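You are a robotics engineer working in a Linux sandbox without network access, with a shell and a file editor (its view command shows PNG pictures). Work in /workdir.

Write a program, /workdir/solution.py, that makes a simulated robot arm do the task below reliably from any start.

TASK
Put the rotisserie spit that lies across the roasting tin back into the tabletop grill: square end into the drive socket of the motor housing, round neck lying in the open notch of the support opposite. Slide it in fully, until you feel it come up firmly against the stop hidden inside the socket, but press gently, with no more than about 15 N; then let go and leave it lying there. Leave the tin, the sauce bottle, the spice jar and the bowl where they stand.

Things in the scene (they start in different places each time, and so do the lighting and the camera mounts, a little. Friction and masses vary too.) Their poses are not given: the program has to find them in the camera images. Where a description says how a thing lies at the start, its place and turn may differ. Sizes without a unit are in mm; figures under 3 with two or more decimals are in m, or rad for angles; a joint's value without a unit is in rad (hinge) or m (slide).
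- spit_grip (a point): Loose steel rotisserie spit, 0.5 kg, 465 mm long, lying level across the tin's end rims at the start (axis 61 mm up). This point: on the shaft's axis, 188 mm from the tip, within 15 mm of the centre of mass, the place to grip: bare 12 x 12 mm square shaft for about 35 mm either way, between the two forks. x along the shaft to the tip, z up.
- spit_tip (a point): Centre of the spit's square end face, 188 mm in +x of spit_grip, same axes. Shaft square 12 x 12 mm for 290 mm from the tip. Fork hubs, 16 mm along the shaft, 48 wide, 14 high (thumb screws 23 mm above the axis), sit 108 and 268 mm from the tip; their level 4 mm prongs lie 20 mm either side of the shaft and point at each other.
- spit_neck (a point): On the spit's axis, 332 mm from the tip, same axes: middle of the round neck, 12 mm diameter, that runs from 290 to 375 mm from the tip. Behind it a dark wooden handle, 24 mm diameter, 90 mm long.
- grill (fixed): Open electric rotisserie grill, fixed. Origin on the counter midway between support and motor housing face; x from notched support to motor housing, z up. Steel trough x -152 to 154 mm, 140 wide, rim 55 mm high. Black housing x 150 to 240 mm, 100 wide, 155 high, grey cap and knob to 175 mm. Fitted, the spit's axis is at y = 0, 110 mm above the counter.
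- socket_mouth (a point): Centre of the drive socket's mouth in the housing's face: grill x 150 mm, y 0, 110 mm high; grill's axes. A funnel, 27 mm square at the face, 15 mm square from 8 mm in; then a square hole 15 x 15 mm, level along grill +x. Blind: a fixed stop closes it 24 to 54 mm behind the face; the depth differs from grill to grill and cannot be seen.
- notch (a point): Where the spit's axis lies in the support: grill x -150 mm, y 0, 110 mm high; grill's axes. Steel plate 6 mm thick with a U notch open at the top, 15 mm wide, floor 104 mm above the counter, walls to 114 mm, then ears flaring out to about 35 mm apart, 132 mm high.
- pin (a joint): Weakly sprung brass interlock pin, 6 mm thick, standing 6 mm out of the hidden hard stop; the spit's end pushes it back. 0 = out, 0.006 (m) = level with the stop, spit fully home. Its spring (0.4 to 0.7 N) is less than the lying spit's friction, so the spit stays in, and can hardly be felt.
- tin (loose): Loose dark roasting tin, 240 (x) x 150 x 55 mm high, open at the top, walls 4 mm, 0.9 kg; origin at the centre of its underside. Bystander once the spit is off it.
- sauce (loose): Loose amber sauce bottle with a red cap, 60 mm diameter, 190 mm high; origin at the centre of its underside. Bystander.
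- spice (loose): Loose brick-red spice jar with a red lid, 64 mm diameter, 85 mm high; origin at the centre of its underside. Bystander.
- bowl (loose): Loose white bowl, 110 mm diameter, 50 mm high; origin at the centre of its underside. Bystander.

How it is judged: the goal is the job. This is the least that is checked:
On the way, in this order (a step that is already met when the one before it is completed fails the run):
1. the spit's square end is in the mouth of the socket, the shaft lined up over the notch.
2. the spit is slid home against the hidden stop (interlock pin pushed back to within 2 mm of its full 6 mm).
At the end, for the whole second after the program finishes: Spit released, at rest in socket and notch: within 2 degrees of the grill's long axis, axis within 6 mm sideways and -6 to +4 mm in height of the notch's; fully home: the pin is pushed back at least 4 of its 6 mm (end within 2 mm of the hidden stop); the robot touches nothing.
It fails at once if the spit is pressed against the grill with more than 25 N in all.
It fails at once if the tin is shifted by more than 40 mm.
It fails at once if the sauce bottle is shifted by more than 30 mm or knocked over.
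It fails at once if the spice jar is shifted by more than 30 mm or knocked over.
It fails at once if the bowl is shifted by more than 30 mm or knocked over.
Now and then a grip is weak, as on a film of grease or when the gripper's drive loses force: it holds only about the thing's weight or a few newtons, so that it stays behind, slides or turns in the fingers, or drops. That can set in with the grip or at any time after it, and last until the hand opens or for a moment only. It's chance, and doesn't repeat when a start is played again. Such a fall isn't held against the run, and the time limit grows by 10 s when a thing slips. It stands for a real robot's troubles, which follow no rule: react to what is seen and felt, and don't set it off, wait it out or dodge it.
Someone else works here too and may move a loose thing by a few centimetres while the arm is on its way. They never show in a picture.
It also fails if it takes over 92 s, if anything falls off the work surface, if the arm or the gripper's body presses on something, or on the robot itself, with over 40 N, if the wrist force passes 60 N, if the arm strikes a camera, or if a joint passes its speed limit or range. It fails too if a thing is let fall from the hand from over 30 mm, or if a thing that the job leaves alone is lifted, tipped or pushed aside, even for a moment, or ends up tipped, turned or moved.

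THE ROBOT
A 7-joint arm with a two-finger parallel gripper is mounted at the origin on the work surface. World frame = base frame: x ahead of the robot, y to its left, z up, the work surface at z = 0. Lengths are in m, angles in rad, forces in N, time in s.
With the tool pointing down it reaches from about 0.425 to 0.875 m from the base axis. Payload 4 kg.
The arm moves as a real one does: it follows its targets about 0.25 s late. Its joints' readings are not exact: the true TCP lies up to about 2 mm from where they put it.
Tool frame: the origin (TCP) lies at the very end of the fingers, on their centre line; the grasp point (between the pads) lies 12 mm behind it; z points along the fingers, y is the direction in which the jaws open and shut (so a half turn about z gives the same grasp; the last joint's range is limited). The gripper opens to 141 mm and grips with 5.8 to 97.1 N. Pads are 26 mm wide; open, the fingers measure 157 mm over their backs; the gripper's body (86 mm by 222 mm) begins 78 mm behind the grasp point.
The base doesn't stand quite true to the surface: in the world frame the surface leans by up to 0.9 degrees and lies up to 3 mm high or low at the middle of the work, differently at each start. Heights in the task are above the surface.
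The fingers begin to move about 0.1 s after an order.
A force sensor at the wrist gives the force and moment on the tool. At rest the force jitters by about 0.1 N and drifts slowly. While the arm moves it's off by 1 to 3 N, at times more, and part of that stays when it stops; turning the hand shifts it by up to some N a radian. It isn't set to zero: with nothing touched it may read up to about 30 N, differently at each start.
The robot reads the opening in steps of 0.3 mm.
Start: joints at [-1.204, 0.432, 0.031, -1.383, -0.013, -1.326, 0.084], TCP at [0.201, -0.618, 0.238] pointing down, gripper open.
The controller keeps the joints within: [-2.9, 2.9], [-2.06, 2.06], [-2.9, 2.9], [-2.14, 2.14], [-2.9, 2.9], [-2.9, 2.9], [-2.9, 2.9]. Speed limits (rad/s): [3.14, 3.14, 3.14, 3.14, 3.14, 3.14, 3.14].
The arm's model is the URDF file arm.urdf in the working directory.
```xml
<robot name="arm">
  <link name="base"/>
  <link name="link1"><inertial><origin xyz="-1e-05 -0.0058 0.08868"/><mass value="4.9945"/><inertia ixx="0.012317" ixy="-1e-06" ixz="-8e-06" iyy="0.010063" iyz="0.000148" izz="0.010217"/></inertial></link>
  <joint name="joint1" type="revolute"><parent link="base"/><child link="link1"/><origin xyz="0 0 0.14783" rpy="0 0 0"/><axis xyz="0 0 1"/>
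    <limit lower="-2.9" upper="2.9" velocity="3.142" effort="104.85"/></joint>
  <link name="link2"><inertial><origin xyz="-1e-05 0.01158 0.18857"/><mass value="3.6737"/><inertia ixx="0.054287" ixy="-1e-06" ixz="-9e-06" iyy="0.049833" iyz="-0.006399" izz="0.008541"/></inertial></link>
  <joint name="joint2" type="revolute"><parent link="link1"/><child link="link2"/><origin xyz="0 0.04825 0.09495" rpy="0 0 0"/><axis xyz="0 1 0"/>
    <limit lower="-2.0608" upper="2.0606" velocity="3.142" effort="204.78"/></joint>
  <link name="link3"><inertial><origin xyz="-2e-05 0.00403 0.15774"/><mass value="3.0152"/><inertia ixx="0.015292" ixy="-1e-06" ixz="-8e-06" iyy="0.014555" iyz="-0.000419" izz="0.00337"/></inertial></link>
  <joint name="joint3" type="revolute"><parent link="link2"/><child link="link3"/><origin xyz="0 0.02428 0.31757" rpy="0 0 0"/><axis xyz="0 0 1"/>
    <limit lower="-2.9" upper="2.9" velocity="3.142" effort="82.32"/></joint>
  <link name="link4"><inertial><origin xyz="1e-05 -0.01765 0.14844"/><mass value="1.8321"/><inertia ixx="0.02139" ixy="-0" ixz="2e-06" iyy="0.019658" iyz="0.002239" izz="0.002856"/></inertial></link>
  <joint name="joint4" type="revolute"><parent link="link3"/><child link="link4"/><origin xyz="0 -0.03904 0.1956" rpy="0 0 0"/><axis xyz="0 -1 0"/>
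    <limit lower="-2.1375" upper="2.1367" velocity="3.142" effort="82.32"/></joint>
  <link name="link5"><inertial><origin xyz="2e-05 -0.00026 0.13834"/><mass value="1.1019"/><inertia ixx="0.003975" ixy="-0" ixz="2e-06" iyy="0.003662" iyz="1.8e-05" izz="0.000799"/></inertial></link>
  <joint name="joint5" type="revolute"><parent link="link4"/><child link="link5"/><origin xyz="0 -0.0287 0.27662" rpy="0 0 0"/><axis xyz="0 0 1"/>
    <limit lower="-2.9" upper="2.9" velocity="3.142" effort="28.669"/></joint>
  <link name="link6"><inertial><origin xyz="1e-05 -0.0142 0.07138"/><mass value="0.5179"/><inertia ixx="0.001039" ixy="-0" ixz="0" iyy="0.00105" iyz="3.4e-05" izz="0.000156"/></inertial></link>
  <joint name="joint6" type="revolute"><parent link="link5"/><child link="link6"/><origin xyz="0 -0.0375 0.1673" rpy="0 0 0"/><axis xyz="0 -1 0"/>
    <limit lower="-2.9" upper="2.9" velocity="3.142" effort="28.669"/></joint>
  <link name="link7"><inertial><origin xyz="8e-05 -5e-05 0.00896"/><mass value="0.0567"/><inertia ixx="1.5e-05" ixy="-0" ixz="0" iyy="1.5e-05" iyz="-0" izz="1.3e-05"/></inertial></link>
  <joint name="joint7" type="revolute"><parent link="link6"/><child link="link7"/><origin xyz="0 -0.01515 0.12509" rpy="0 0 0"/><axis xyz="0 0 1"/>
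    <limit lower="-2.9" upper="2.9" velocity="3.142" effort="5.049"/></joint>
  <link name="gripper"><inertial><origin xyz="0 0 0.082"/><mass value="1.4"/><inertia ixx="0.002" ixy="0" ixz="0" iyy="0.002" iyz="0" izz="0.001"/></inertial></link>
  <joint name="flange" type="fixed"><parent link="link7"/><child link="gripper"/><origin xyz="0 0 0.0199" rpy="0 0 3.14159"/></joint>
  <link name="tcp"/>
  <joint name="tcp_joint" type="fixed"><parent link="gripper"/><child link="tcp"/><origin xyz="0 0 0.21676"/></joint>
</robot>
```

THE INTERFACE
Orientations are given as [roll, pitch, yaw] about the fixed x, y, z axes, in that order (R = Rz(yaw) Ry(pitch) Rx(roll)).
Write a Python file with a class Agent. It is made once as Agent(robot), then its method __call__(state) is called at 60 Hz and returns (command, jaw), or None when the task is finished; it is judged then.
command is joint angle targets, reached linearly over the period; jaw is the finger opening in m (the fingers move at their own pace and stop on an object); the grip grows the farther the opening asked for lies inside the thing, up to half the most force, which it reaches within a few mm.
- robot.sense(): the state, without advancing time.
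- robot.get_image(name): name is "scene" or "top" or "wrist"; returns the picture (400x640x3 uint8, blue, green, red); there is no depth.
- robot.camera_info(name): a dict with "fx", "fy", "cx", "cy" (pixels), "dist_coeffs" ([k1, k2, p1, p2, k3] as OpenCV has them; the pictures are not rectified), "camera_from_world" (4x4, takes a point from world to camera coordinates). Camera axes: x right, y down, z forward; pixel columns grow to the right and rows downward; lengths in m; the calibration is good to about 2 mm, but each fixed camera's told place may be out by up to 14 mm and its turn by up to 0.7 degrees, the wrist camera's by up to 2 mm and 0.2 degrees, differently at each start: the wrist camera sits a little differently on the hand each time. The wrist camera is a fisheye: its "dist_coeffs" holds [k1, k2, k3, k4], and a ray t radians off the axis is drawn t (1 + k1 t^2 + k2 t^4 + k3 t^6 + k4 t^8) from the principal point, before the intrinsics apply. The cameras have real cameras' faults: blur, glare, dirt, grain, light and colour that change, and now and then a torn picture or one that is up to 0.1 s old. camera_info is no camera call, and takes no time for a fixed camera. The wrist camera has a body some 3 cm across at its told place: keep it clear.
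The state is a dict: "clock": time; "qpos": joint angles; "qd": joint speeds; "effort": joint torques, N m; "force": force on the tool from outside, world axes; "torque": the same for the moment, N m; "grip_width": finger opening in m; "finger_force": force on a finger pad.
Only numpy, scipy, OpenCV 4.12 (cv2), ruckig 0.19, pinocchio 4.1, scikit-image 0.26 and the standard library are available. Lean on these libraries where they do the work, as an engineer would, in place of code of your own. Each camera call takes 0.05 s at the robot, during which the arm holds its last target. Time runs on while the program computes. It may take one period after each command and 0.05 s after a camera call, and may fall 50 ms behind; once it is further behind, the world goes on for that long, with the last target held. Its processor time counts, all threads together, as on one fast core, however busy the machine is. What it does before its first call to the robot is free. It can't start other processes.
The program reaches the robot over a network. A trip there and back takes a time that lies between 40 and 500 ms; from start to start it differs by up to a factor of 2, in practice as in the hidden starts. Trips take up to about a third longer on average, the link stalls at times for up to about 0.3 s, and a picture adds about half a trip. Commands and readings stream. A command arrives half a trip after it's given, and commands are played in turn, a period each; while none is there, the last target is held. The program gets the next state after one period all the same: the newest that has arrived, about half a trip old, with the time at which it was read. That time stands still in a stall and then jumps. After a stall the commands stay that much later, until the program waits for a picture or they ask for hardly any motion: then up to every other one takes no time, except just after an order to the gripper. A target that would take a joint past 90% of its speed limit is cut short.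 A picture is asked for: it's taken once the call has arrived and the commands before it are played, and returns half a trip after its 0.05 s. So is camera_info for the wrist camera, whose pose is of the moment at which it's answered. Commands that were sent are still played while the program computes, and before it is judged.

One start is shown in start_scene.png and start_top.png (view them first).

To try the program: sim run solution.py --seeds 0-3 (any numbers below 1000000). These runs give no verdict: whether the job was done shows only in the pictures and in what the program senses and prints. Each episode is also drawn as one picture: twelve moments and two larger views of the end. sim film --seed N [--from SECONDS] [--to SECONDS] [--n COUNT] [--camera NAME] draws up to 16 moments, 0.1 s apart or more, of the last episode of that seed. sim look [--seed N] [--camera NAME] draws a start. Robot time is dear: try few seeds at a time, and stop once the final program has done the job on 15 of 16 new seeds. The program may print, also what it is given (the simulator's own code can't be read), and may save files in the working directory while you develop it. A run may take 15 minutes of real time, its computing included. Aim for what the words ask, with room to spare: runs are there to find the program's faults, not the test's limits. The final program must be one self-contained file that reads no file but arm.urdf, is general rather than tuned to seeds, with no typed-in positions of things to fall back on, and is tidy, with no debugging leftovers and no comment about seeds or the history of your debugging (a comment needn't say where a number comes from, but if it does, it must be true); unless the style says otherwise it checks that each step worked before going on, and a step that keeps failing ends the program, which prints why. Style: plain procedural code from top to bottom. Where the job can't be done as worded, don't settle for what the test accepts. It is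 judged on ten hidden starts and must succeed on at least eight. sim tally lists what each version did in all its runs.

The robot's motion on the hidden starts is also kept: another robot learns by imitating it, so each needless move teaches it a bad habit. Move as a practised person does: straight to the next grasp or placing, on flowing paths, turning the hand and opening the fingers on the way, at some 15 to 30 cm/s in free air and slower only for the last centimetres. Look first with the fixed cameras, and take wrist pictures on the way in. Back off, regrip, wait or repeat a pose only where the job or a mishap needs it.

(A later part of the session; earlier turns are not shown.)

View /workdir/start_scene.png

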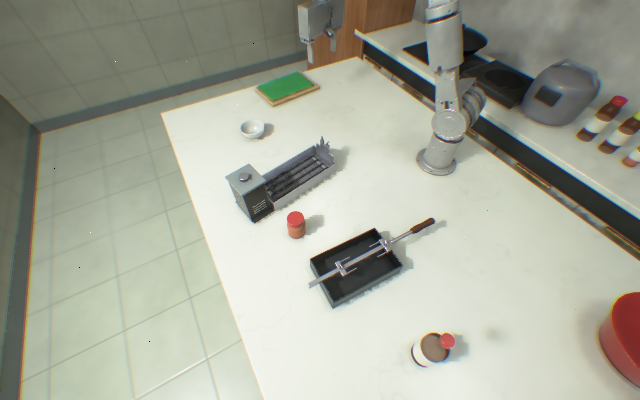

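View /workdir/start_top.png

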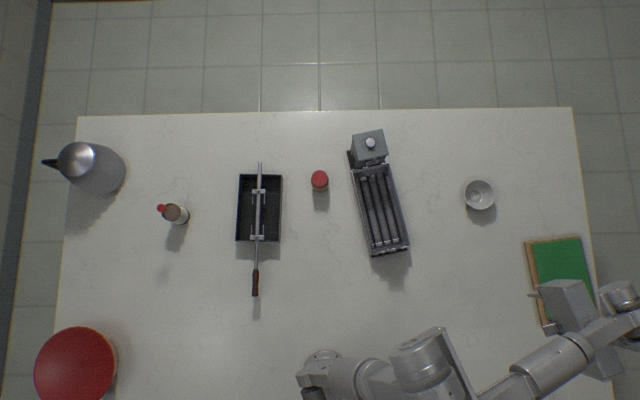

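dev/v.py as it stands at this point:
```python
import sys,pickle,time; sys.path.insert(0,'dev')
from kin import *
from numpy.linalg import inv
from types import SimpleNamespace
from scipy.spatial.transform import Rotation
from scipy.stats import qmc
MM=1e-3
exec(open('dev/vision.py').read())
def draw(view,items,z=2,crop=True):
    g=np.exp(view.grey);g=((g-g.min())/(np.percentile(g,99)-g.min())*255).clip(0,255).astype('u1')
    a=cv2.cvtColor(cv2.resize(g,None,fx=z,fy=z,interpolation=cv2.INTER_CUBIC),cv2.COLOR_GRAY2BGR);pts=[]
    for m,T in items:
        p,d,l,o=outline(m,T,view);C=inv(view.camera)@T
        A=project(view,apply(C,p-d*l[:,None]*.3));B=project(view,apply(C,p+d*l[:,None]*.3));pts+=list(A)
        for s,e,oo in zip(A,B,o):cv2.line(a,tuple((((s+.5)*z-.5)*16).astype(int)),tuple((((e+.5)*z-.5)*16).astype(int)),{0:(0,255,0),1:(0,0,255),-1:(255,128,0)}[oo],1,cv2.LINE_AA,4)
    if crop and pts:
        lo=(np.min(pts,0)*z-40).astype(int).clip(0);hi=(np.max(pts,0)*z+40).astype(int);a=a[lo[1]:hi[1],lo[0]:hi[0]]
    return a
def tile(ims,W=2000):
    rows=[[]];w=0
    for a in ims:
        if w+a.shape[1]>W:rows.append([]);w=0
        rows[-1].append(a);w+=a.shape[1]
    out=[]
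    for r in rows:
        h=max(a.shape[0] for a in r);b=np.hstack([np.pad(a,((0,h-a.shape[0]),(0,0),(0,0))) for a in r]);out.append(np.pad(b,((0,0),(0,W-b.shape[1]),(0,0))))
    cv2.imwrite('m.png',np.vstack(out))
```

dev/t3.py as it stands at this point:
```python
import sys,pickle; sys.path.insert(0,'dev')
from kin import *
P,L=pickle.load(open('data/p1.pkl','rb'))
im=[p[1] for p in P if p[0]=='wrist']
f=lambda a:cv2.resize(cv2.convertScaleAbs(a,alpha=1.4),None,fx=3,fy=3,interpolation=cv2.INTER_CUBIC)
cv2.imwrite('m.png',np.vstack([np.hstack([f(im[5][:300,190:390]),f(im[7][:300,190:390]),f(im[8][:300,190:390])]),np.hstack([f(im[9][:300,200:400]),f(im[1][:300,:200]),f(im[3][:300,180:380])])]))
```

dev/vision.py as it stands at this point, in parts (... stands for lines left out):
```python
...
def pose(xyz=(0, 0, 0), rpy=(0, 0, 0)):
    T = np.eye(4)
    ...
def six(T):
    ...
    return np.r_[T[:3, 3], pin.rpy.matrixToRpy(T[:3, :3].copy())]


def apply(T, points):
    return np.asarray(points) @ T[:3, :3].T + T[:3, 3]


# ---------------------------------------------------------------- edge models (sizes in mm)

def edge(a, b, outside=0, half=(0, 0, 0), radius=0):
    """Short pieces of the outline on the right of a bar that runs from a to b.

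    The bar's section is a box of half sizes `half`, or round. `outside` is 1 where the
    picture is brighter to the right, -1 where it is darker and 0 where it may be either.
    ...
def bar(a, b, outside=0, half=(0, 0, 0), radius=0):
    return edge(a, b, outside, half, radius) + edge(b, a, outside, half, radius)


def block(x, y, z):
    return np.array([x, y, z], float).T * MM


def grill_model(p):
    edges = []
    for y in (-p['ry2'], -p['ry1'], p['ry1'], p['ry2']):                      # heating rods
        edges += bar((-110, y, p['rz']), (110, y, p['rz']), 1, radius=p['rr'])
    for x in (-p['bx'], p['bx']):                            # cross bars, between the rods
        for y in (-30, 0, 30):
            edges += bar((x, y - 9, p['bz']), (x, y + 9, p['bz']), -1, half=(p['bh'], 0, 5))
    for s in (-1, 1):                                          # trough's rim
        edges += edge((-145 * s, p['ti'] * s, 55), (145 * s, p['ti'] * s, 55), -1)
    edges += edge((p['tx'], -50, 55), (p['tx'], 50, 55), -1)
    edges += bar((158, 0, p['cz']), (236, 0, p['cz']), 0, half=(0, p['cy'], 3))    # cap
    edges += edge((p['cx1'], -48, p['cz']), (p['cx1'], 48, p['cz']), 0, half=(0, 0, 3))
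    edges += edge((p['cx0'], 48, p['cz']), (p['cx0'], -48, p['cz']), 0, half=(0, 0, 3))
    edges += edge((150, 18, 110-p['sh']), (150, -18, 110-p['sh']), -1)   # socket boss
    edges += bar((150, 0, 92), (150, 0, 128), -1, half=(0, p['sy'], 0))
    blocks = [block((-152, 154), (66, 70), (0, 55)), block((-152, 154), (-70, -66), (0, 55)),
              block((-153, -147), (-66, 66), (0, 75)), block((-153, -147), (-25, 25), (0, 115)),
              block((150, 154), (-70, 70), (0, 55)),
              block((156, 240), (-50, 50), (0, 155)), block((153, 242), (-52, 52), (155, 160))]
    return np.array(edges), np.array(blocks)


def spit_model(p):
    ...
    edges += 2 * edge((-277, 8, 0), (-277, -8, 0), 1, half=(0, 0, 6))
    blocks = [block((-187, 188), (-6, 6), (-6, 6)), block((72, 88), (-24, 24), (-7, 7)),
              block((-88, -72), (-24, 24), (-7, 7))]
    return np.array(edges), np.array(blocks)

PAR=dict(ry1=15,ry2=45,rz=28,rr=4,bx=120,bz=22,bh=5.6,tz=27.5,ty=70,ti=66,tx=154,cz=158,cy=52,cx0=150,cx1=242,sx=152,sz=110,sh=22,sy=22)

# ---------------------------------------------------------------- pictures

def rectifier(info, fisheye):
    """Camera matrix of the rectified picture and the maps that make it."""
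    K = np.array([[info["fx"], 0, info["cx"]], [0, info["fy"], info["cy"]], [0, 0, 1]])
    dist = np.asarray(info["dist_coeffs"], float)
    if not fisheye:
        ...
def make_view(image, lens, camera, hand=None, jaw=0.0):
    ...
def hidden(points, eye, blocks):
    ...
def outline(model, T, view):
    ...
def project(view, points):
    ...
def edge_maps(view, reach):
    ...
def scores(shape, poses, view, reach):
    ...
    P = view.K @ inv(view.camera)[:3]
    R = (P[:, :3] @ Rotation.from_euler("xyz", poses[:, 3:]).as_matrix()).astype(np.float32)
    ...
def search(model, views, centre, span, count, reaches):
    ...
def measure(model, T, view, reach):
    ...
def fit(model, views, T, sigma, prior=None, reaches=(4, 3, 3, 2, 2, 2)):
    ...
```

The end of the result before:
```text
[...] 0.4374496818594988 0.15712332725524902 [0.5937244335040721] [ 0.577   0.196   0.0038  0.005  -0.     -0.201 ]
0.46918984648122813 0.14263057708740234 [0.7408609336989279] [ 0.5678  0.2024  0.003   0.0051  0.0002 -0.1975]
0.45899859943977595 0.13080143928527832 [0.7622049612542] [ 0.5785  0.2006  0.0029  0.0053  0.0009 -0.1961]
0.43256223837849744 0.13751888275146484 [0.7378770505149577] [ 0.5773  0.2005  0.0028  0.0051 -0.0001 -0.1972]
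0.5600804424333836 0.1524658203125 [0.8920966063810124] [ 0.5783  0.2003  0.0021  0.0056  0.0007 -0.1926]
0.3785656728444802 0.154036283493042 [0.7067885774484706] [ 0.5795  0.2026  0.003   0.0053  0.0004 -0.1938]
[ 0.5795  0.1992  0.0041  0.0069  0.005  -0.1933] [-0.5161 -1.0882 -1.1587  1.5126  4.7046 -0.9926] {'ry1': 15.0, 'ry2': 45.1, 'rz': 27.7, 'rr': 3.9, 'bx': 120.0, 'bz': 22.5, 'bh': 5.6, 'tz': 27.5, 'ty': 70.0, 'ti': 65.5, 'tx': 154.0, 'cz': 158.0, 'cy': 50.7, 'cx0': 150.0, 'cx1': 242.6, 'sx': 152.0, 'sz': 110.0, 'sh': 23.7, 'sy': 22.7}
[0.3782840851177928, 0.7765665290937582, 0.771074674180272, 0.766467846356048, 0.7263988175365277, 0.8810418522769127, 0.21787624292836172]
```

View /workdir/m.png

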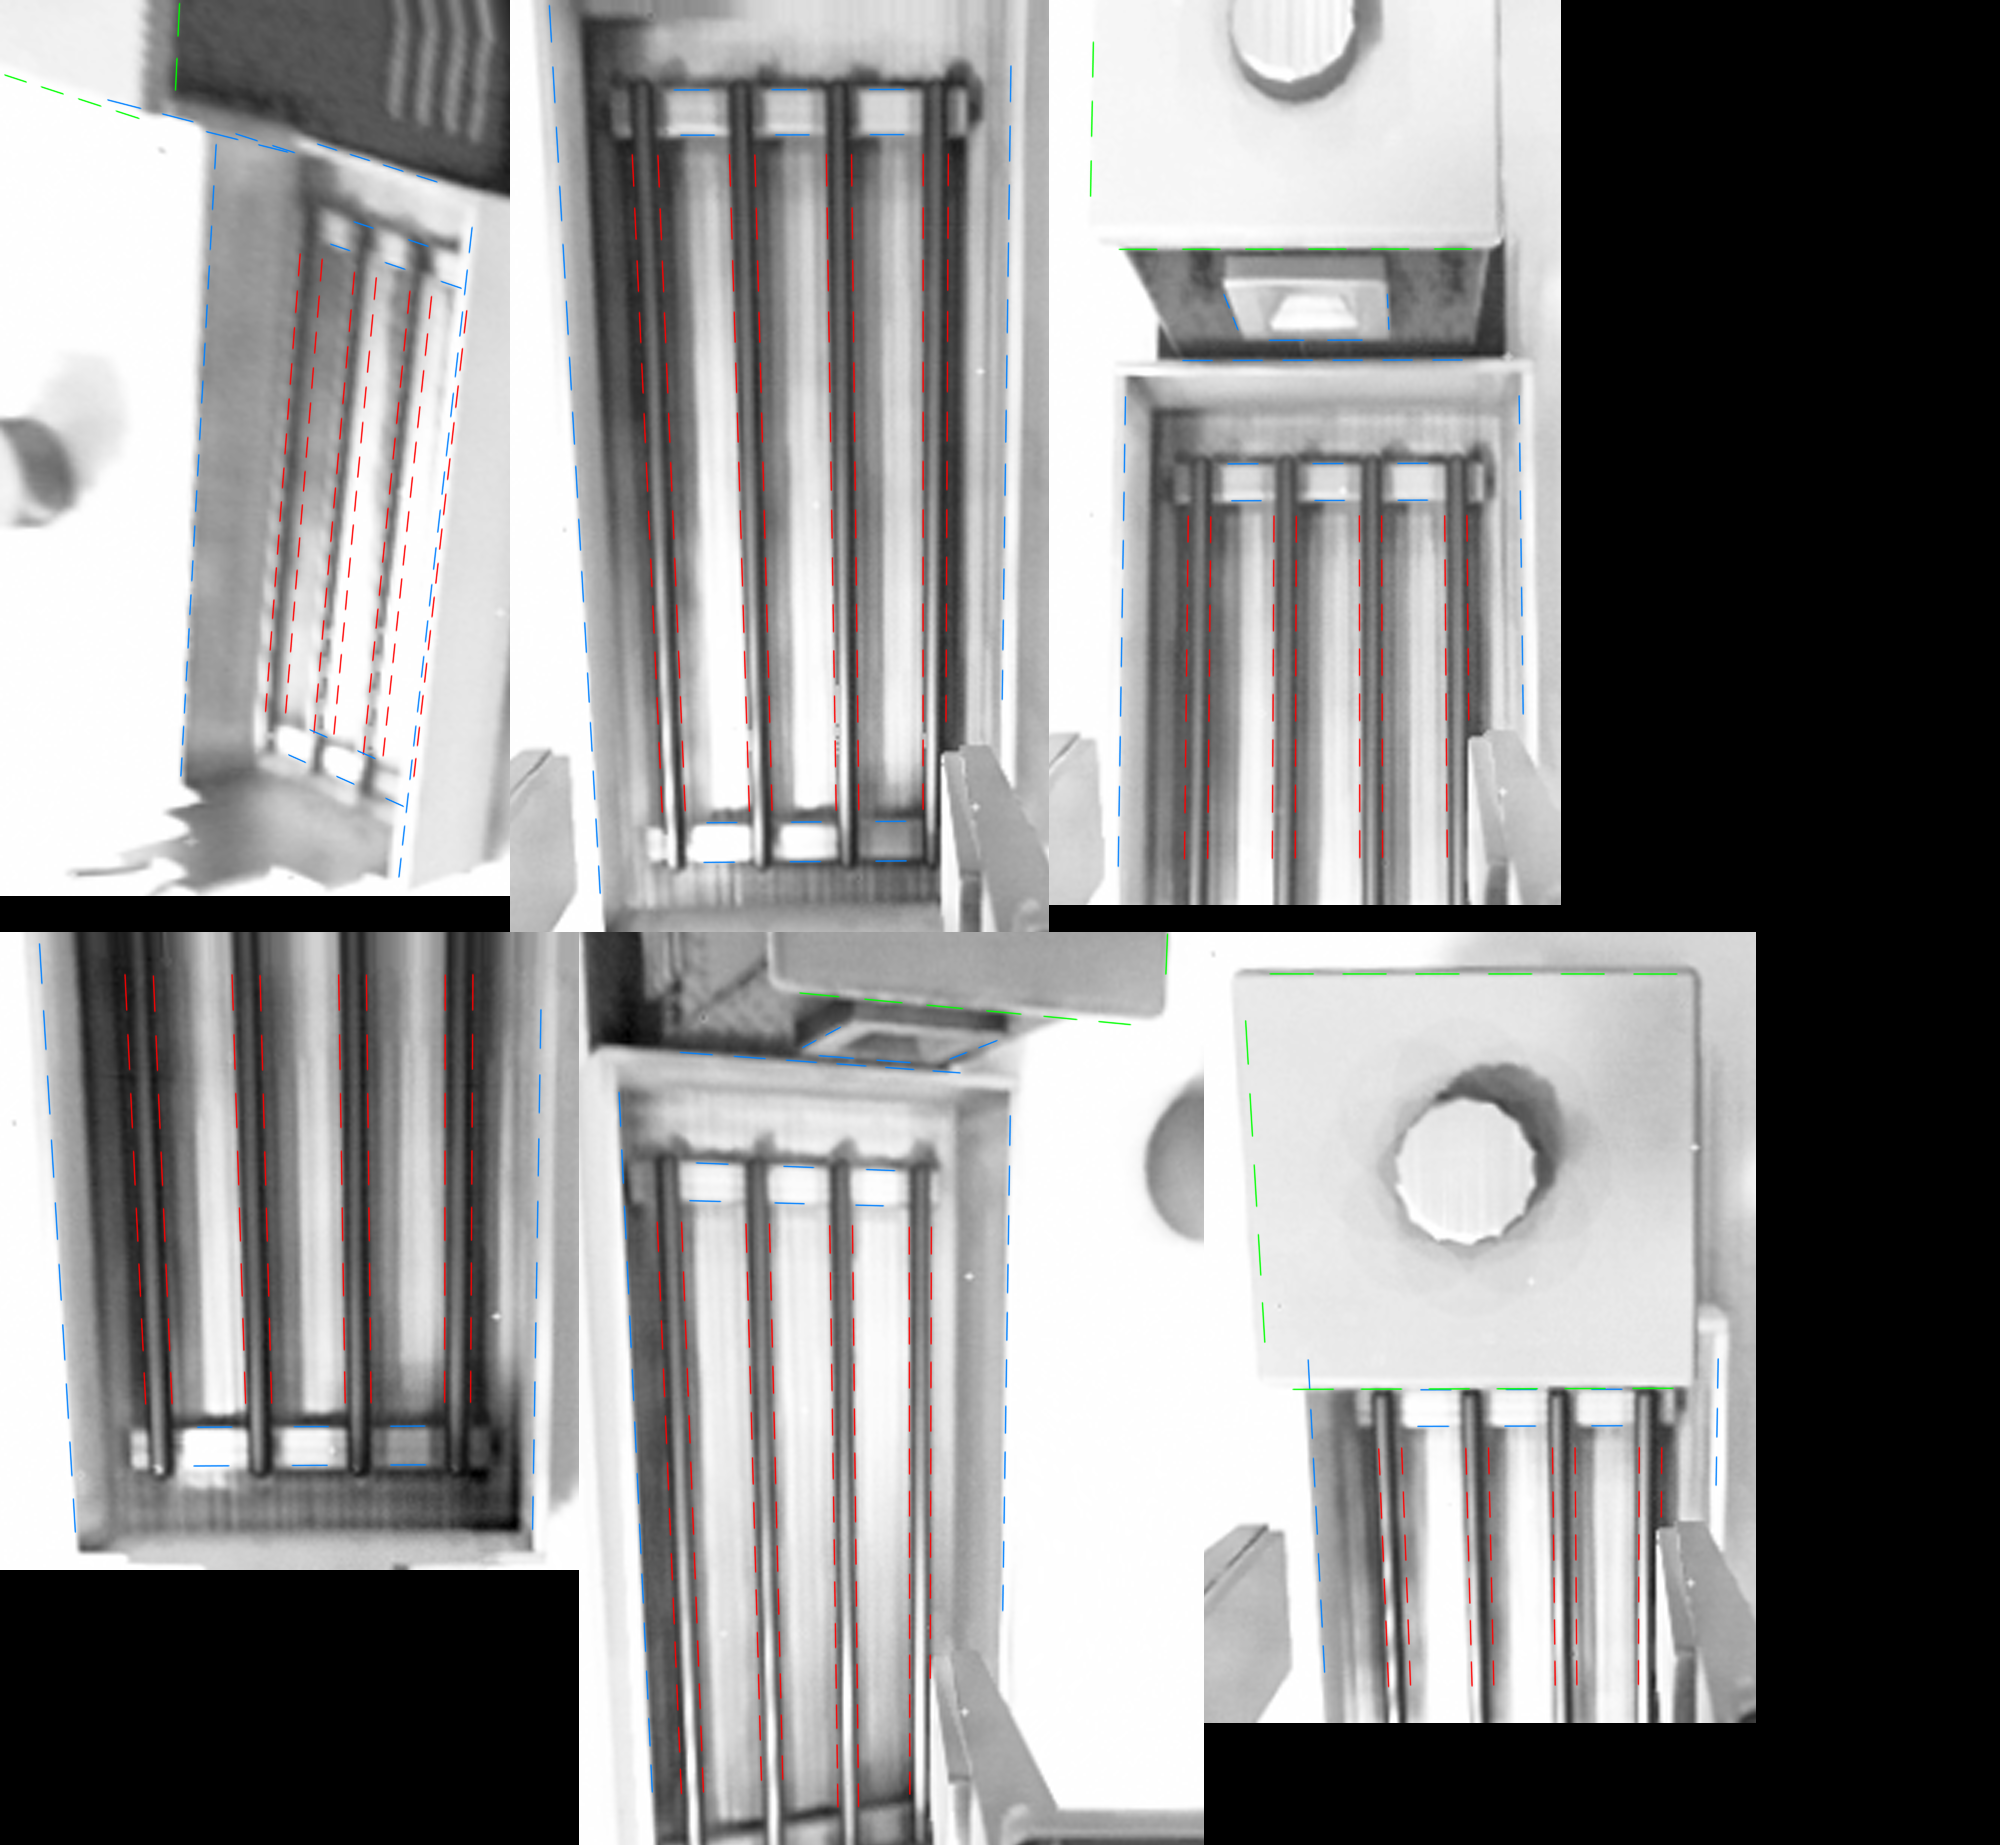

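```bash
cd /workdir; cat >> dev/vision.py <<'E'

def grill_far():
    e,b=grill_model(PAR)
    edges=[]
    for y in (-45,-15,15,45): edges += bar((-110, y, 28), (110, y, 28), 1, radius=4)[::2]
    edges += bar((-150, 0, 28), (150, 0, 28), 1, half=(0, 70, 27))
    edges += edge((-152, 68, 28), (-152, -68, 28), 1, half=(0, 0, 27))
    edges += 2*bar((152, 0, 158), (240, 0, 158), 1, half=(0, 52, 2))
    edges += 2*edge((242, -50, 158), (242, 50, 158), 1)
    edges += 2*edge((150, 50, 156), (150, -50, 156), -1)
    return np.array(edges),b
def tin_model():
    edges=bar((-118,0,-33),(118,0,-33),1,half=(0,75,27))+bar((0,-73,-33),(0,73,-33),1,half=(120,0,27))
    return np.array(edges),np.array([block((-1,1),(-1,1),(-1,1))])
E
cat > dev/t7.py <<'E'
import sys; sys.path.insert(0,'dev')
from v import *
P,L=pickle.load(open('data/p1.pkl','rb'))
i=P[0][2];lens=rectifier(i,False);G=grill_far();S=spit_model(PAR);out=[]
for s in range(16):
    v=make_view(cv2.imread(f'data/top_{s}.png'),lens,inv(i['camera_from_world']))
    t=time.time()
    A,a=search(G,[v],[.62,0,0,0,0,0],[.2,.45,0,0,0,.7],16384,(4,3,2,1,1))
    B,b=search(S,[v],[.6,0,.061,0,0,0],[.2,.45,0,0,0,.7],16384,(4,3,2,1,1));t=time.time()-t
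    A,qa=fit(G,[v],A,[.02,.02,.002,.002,.002,.1],reaches=(3,2,2));B,qb=fit(S,[v],B,[.02,.02,.002,.002,.002,.1],reaches=(3,2,2))
    print(s,round(t,2),round(a,2),round(b,2),np.round(qa+qb,2),six(A)[[0,1,5]],six(B)[[0,1,5]])
    out.append(draw(v,[(G,A),(S,B)]))
tile(out)
v=make_view(P[7][1],rectifier(P[7][2],True),inv(P[7][2]['camera_from_world']),fk(P[7][3]),.06)
m=grill_model(PAR);c=np.array([.5778,.2007,.003,.005,0,-.1965]);sh=outline(m,pose(c[:3],c[3:]),v)
for r in (4,2,1):print(scores(sh,c+np.arange(-10,11)[:,None]*[0,.001,0,0,0,0],v,r).round(2))
E
python dev/t7.py
```

View /workdir/m.png

```text
0 0.34 0.38 0.62 [0.55 0.93] [ 0.5916  0.1958 -0.1982] [ 0.5578 -0.2517  0.1192]
1 0.28 0.44 0.63 [0.67 0.89] [ 0.501  -0.2213  0.1593] [ 0.5465  0.2398 -0.0861]
2 0.26 0.52 0.59 [0.72 0.91] [ 0.5456  0.1932 -0.1518] [ 0.5596 -0.2721 -0.1687]
3 0.28 0.55 0.62 [0.71 0.91] [ 0.5445 -0.2396  0.018 ] [ 0.5127  0.2637 -0.1805]
4 0.3 0.45 0.58 [0.65 0.88] [ 0.5488  0.2748 -0.1401] [ 0.4967 -0.2668 -0.1413]
5 0.31 0.47 0.67 [0.72 0.97] [ 0.521  -0.2538 -0.081 ] [ 0.57    0.2261 -0.2973]
6 0.32 0.56 0.67 [0.81 0.88] [ 0.5545  0.2415 -0.0285] [ 0.5441 -0.2354  0.0409]
7 0.3 0.61 0.64 [0.77 0.88] [ 0.5233 -0.242  -0.2092] [0.5631 0.1921 0.131 ]
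8 0.29 0.45 0.67 [0.7  0.92] [0.5547 0.2525 0.0909] [ 0.5223 -0.2807 -0.3251]
9 0.31 0.45 0.64 [0.58 0.92] [ 0.5418 -0.1913  0.1068] [0.5451 0.229  0.1237]
10 0.27 0.52 0.62 [0.76 0.93] [ 0.5671  0.159  -0.2158] [ 0.4838 -0.3007  0.1258]
11 0.28 0.28 0.46 [0.57 0.86] [ 0.5159  0.2257 -0.167 ] [ 0.5341 -0.2774 -0.0878]
12 0.33 0.5 0.65 [0.76 0.92] [ 0.5698 -0.2842 -0.1507] [ 0.5054  0.2773 -0.2911]
13 0.32 0.44 0.59 [0.65 0.91] [ 0.5447 -0.2715 -0.0816] [ 0.5895  0.193  -0.1982]
14 0.29 0.52 0.61 [0.75 0.84] [ 0.5226 -0.2483  0.1357] [0.5631 0.1702 0.1975]
15 0.26 0.52 0.63 [0.76 0.89] [ 0.5285  0.222  -0.147 ] [ 0.5383 -0.1864  0.1655]
[0.44 0.52 0.59 0.65 0.67 0.68 0.69 0.7  0.7  0.7  0.68 0.67 0.65 0.61 0.55 0.5  0.44 0.39 0.35 0.32 0.27]
[0.24 0.3  0.39 0.47 0.54 0.55 0.53 0.48 0.48 0.52 0.57 0.55 0.44 0.31 0.26 0.28 0.31 0.26 0.18 0.11 0.08]
[0.15 0.22 0.24 0.28 0.35 0.42 0.38 0.26 0.21 0.31 0.42 0.39 0.25 0.14 0.13 0.17 0.17 0.15 0.09 0.04 0.03]
```

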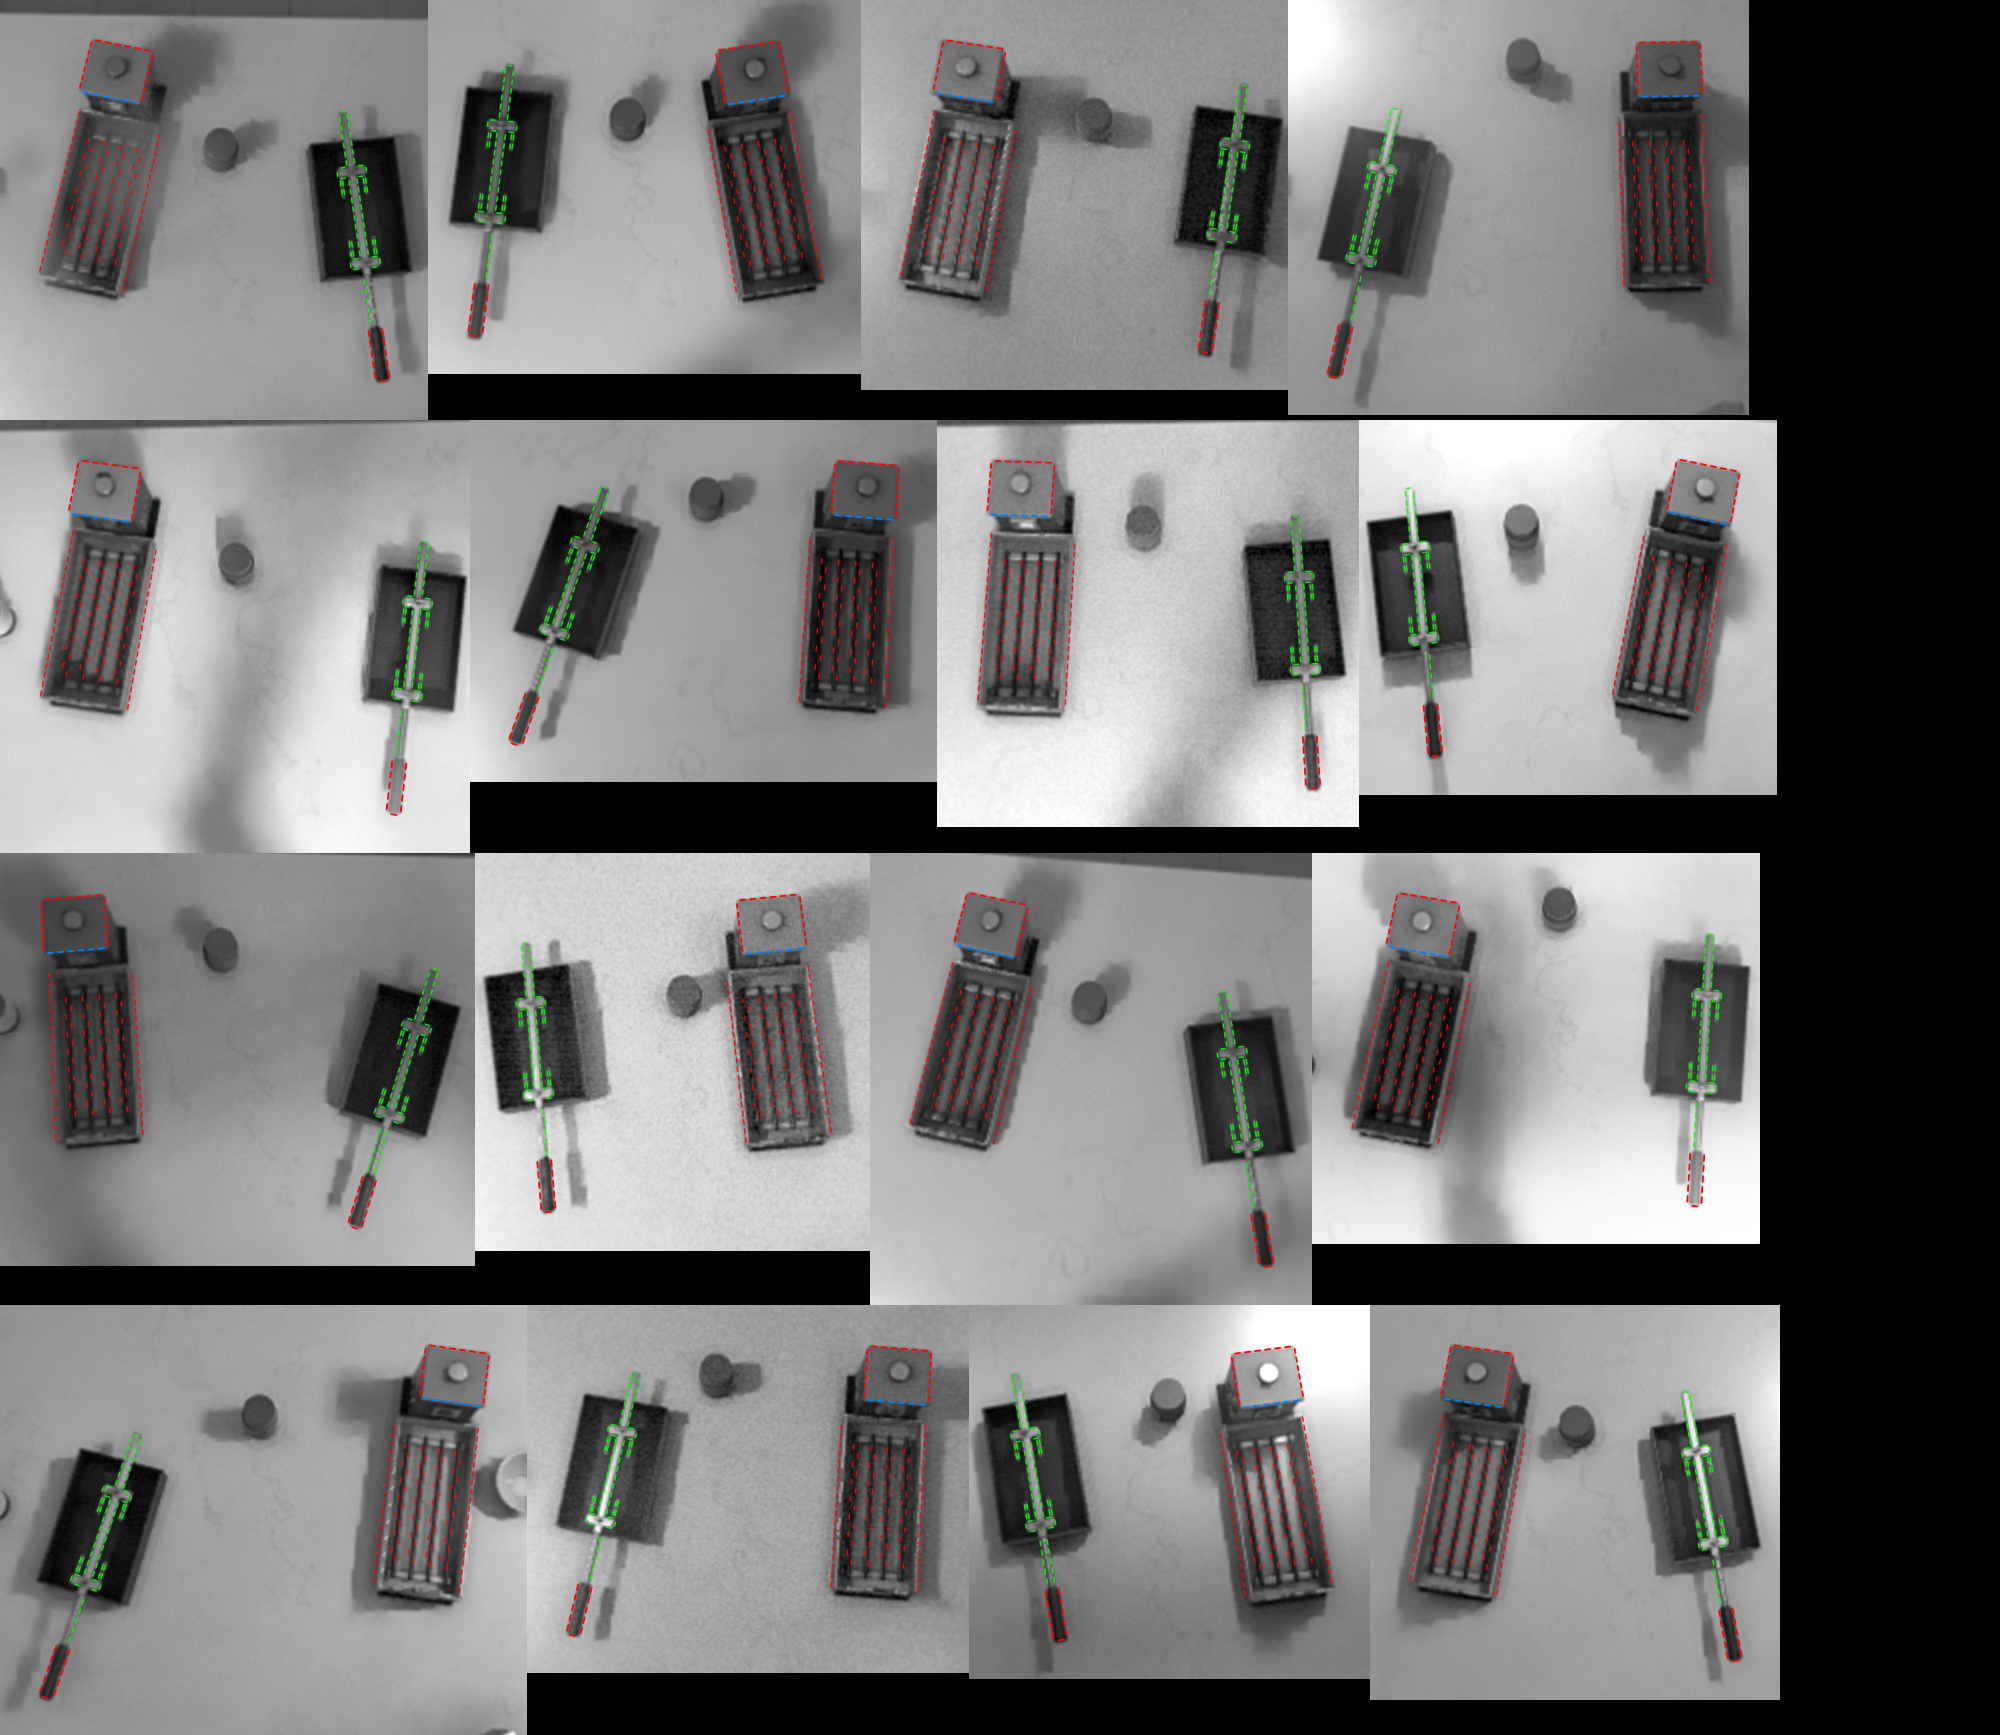

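```bash
cd /workdir; python - <<'E'
v=open('dev/vision.py').read()
poses=v[:v.index('# ---------------------------------------------------------------- edge models')]
prim=v[v.index('# ---------------------------------------------------------------- edge models'):v.index('def grill_model')]
pics=v[v.index('# ---------------------------------------------------------------- pictures'):v.index('def grill_far')]
head='''"""Put the rotisserie spit from the roasting tin back into the grill."""
from types import SimpleNamespace

import cv2
import numpy as np
import pinocchio as pin
from numpy.linalg import inv, norm
from scipy.spatial.transform import Rotation
from scipy.stats import qmc

cv2.setNumThreads(1)

MM = 1e-3
DT = 1 / 60


'''
models='''def spit_model():
    edges = bar((-70, 0, 0), (70, 0, 0), half=(0, 6, 6)) + bar((90, 0, 0), (186, 0, 0), half=(0, 6, 6))
    edges += edge((188, -6, 0), (188, 6, 0), half=(0, 0, 6))
    for s in (-1, 1):                                                     # forks
        edges += bar((80 * s - 7, 0, 0), (80 * s + 7, 0, 0), half=(0, 24, 7))
        for y in (-1, 1):
            edges += bar((80 * s, 8 * y, 0), (80 * s, 23 * y, 0), half=(8, 0, 7))
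            edges += bar((38 * s, 20 * y, 0), (70 * s, 20 * y, 0), radius=2)
    edges += bar((-185, 0, 0), (-104, 0, 0), radius=6)                    # neck
    edges += 2 * bar((-275, 0, 0), (-189, 0, 0), 1, radius=11.5)          # handle
    edges += 2 * edge((-277, 8, 0), (-277, -8, 0), 1, half=(0, 0, 6))
    blocks = [block((-102, 188), (-6, 6), (-6, 6)), block((72, 88), (-24, 24), (-7, 7)),
              block((-88, -72), (-24, 24), (-7, 7))]
    return np.array(edges), np.array(blocks)


def grill_model(close):
    """The grill as it shows from close by, or from afar."""
    edges = []
    for y in (-45, -15, 15, 45):                                          # heating rods
        edges += bar((-124, y, 28), (124, y, 28), 1, radius=4)[::1 if close else 2]
    edges += 2 * edge((150, 48, 158), (150, -48, 158), -1, half=(0, 0, 3))    # cap's front
    if close:
        for s in (-1, 1):
            edges += edge((-145 * s, 65.5 * s, 55), (145 * s, 65.5 * s, 55), -1)  # rim, inside
            for y in (-30, 0, 30):                                        # cross bars
                edges += bar((120 * s, y - 9, 22.5), (120 * s, y + 9, 22.5), -1, half=(5.6, 0, 5))
        edges += edge((154, -50, 55), (154, 50, 55), -1)                  # rim at the housing
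        edges += 2 * edge((150, 18, 86.5), (150, -18, 86.5), -1)          # socket's boss
        edges += 2 * bar((150, 0, 90), (150, 0, 130), -1, half=(0, 22.6, 0))
    else:
        edges += bar((-150, 0, 28), (150, 0, 28), 1, half=(0, 70.5, 27))  # trough
        edges += 2 * bar((152, 0, 158), (240, 0, 158), 1, half=(0, 52, 2))    # cap
        edges += 2 * edge((242, -50, 158), (242, 50, 158), 1)
    blocks = [block((-152, 154), (66, 70), (0, 55)), block((-152, 154), (-70, -66), (0, 55)),
              block((-153, -147), (-66, 66), (0, 75)), block((-153, -147), (-25, 25), (0, 115)),
              block((150, 154), (-70, 70), (0, 55)), block((160, 240), (-50, 50), (0, 155)),
              block((151, 242), (-51, 51), (155, 160))]
    return np.array(edges), np.array(blocks)


SPIT, GRILL, GRILL_AFAR = spit_model(), grill_model(True), grill_model(False)


'''
open('dev/a_vision.py','w').write(head+poses+prim+models+pics)
E
cat > dev/b_arm.py <<'E'

# ---------------------------------------------------------------- the arm
# The "hand" frame sits at the TCP with z up and x towards the wrist camera's side.

ARM = pin.buildModelFromUrdf("arm.urdf")
ARM_DATA = ARM.createData()
TCP = ARM.getFrameId("tcp")
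FLIP = np.diag([1.0, -1.0, -1.0, 1.0])


class Failure(Exception):
    """The job can't go on."""


def hand_at(q):
    pin.framesForwardKinematics(ARM, ARM_DATA, np.asarray(q, float))
    return ARM_DATA.oMf[TCP].homogeneous @ FLIP


def joints_for(hand, q):
    """Inverse kinematics near q, with the third joint left where it is."""
    q = np.array(q, float)
    for _ in range(3):
        now = hand_at(q)
        error = np.r_[hand[:3, 3] - now[:3, 3], pin.log3(hand[:3, :3] @ now[:3, :3].T)]
        J = pin.computeFrameJacobian(ARM, ARM_DATA, q, TCP, pin.LOCAL_WORLD_ALIGNED)
        J[:, 2] = 0
        q += J.T @ np.linalg.solve(J @ J.T + 1e-5 * np.eye(6), error)
    return q


def step(arm, hand=None):
    """One control period, towards a new hand pose or holding the last."""
    if hand is not None:
        arm.hand, arm.q = hand, joints_for(hand, arm.q)
    yield arm.q, arm.jaw


def wait(arm, seconds):
    for _ in range(round(seconds / DT)):
        yield from step(arm)


def path(start, legs, blend=0.5):
    """Hand poses, one per period, along (pose, speed) legs with the corners rounded."""
    points, times = [six(start)], [0.0]
    for hand, speed in legs:
        points.append(six(hand))
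        change = points[-1] - points[-2]
        times.append(times[-1] + max(norm(change[:3]) / speed, norm(change[3:]) / (4 * speed), DT))
    window = np.hanning(round(blend / DT))
    t = np.arange(-blend, times[-1] + blend + DT, DT)
    smooth = [np.convolve(np.interp(t, times, column), window / window.sum(), "valid")
              for column in np.transpose(points)]
    return [pose(p[:3], p[3:]) for p in np.transpose(smooth)]


def move(arm, *legs):
    for hand in path(arm.hand, legs):
        yield from step(arm, hand)


def settle(arm, within=0.8 * MM):
    """Hold until the readings show that the arm has caught up."""
    for _ in range(120):
        if norm(hand_at(arm.state["qpos"])[:3, 3] - arm.hand[:3, 3]) < within and abs(arm.state["qd"]).max() < 0.02:
            return
        yield from step(arm)


def mean_force(arm, seconds):
    forces = []
    for _ in range(round(seconds / DT)):
        yield from step(arm)
        forces.append(arm.state["force"])
    return np.mean(forces, 0)


def fixed_view(arm, name):
    info = arm.robot.camera_info(name)
    return make_view(arm.robot.get_image(name), rectifier(info, False), inv(info["camera_from_world"]))


def wrist_view(arm):
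    image = arm.robot.get_image("wrist")
    arm.state = arm.robot.sense()
    hand = hand_at(arm.state["qpos"])
    return make_view(image, arm.lens, hand @ arm.mount, hand @ FLIP, arm.state["grip_width"]), hand

E
cat > dev/c_job.py <<'E'

def job(arm):
    info = arm.robot.camera_info("wrist")
    arm.lens, arm.mount = rectifier(info, True), inv(arm.hand) @ inv(info["camera_from_world"])
    top = fixed_view(arm, "top")
    grill, a = search(GRILL_AFAR, [top], [.62, 0, 0, 0, 0, 0], [.2, .45, 0, 0, 0, .7], 16384, (4, 3, 2, 1, 1))
    spit, b = search(SPIT, [top], [.6, 0, .061, 0, 0, 0], [.2, .45, 0, 0, 0, .7], 16384, (4, 3, 2, 1, 1))
    print('top',six(grill),a,six(spit),b)
    arm.jaw = 0.06
    over = spit @ pose((0, 0, 0.095))
    via = over.copy(); via[2,3]=0.235; via[:2,3]+=0.08*(arm.hand[:2,3]-over[:2,3])/norm(arm.hand[:2,3]-over[:2,3])
    yield from move(arm, (via, 0.3), (over, 0.25))
    yield from settle(arm)
    view, hand = wrist_view(arm)
    spit, b = search(SPIT, [view], six(spit), [.06, .06, 0.006, 0, 0, .25], 8192, (8, 4, 2, 2))
    spit, q = fit(SPIT, [view], spit, [.01, .01, .005, .005, .005, .03])
    print('hover',six(spit),b,q)
    p=six(spit); level=pose(p[:3],(0,0,p[5]))
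    yield from move(arm, (level @ pose((0,0,.04)), .2), (level @ pose((0,0,-.012)), .1))
    yield from settle(arm, .002)
    arm.jaw=0.004
    yield from wait(arm, 1.2)
    view, hand = wrist_view(arm)
    held,q=fit(SPIT,[view],spit,[.005,.003,.003,.003,.005,.01]); print('grasp',six(inv(hand)@held),q)
    held=inv(hand)@held
    yield from move(arm, (level @ pose((0,0,.03)), .1))
    yield from settle(arm); yield from wait(arm,.3)
    look = grill @ pose((-.035,0,.25),(0,-.3,0))
    yield from move(arm, (level @ pose((0,0,.13)), .25), (look,.28))
    yield from settle(arm)
    view, hand = wrist_view(arm)
    s,q=fit(SPIT,[view],hand@held,[.005,.003,.003,.003,.01,.01]); print('look',six(inv(hand)@s),q)
    held=inv(hand)@s
    view.blocks.append((s,np.array([block((-102,188),(-8,8),(-8,8)),block((33,90),(-26,26),(-8,8))])))
    grill,a=search(GRILL,[view],six(grill),[.035,.035,.008,0,0,.04],8192,(4,3,2,2,1))
    grill,q=fit(GRILL,[view],grill,[.01,.01,.01,.005,.005,.02]); print('grill',six(grill),a,q)
    assert q[0]>.45
    p=six(grill); 
    at=lambda x,z: pose(apply(grill,(.15,0,.11)),(0,0,p[5]))@pose((x,0,z),(0,.005,0))@pose((-.188-held[0,3],-held[1,3],-held[2,3]))
    yield from move(arm,(at(-.02,.06),.2),(at(-.01,.03),.1))
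    yield from settle(arm)
    view, hand = wrist_view(arm)
    s,q=fit(SPIT,[view],hand@held,[.005,.003,.003,.003,.01,.01]); print('low',six(inv(hand)@s),q)
    view.blocks.append((s,np.array([block((-102,188),(-8,8),(-8,8)),block((33,90),(-26,26),(-8,8))])))
    g,q=fit(GRILL,[view],grill,[.002,.005,.005,.003,.003,.02]); print('grill',six(g),q)
    yield from move(arm,(at(-.01,0),.02))
    yield from settle(arm)
    f0=yield from mean_force(arm,.2)
    x=-.01
    while x<.06:
        x+=.004*DT
        yield from step(arm,at(x,0))
        f=(arm.state['force']-f0)@grill[:3,:3]
        if norm(f)>6:break
    print('stop',x,f)
    yield from wait(arm,1.2)
    print((arm.state['force']-f0)@grill[:3,:3])
    yield from move(arm,(at(x-.004,0),.01))
    for j in (.008,.009,.010,.0105,.011,.0115,.012,.0125):
        arm.jaw=j; yield from wait(arm,.7); print(j,arm.state['grip_width'],arm.state['finger_force'])
    arm.jaw=.04
    yield from wait(arm,.8)
    yield from move(arm,(pose((0,0,.08))@arm.hand,.2))


class Agent:
    def __init__(self, robot):
        state = robot.sense()
        self.arm = SimpleNamespace(robot=robot, state=state, q=state["qpos"], hand=hand_at(state["qpos"]),
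                                   jaw=state["grip_width"])
        self.steps = job(self.arm)

    def __call__(self, state):
        self.arm.state = state
        return next(self.steps, None)
E
cat > dev/hook.py <<'E'

import pickle,time,os,traceback
np.set_printoptions(precision=4,suppress=True,linewidth=150)
class _Rec:
    def __init__(s,r): s.r=r;s.pics=[];s.info={}
    def sense(s): return s.r.sense()
    def camera_info(s,n): s.info[n]=s.r.camera_info(n);return s.info[n]
    def get_image(s,n):
        im=s.r.get_image(n);s.pics.append((n,im,s.r.sense()));return im
_A=Agent
class Agent(_A):
    def __init__(s,r):
        s.rec=_Rec(r);s.log=[];s.name='/workdir/data/run_%d.pkl'%(time.time()*1000%1e9);print(s.name);super().__init__(s.rec)
    def dump(s): pickle.dump(dict(pics=s.rec.pics,info=s.rec.info,log=s.log,mount=getattr(s.arm,'mount',None)),open(s.name,'wb'))
    def __call__(s,st):
        try: c=super().__call__(st)
        except Exception: traceback.print_exc(); print(traceback.format_exc()); c=None
        s.log.append((st,None if c is None else (np.array(c[0]),c[1])))
        if c is None: s.dump()
        return c
E
cat > dev/mk.sh <<'E'
cd /workdir; cat dev/a_vision.py dev/b_arm.py dev/c_job.py > solution.py; cat solution.py dev/hook.py > dev/run.py
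E
sh dev/mk.sh; sim run dev/run.py --seeds 1
```

```text
seed 1: ran (36.73 s, 0.42 s of it while the program computed)
  peaks (forces smoothed over 0.04 s; joint_speed as a share of its limit): {'wrist_N': 9.12, 'joint_speed': 0.33}
  printed:
    /workdir/data/run_215783669.pkl
    top [ 0.4955 -0.2161  0.      0.     -0.      0.1729] 0.38955246220625656 [ 0.5366  0.2371  0.061   0.      0.     -0.0771] 0.6078000430941607
    hover [ 0.5453  0.2242  0.0539  0.001   0.0002 -0.0806] 0.8414705882352941 [0.7457633907934873]
    grasp [-0.0002  0.0009  0.012   0.0012  0.0007  0.0014] [0.12655319158153847]
    look [-0.0002 -0.0001  0.0119  0.0011  0.0005  0.0007] [0.5151422878173917]
    grill [ 0.5008 -0.2311  0.0013  0.0027  0.0002  0.1794] 0.6280542986425339 [0.9120039965266946]
    low [0.     0.0001 0.0112 0.001  0.0008 0.001 ] [0.42049018051321]
    grill [ 0.5009 -0.2317  0.0007  0.003   0.0008  0.1763] [0.7400348040994946]
    stop 0.01193333333333325 [-5.5817  0.0378 -2.572 ]
    [-6.3036 -0.427  -2.5613]
    0.008 0.011545999999999999 48.55815947055817
    0.009 0.011545999999999999 48.55803430080414
    0.01 0.011545999999999999 48.55805218219757
    0.0105 0.011545999999999999 48.558202385902405
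    0.011 0.011796999999999998 32.876118421554565
    0.0115 0.011796999999999998 16.484282612800598
    0.012 0.012048 6.784214079380035
    0.0125 0.012549999999999999 1.7112717032432556
seed 1 drawn, picture: /workdir/pics/film_3_1.png
1 run
```

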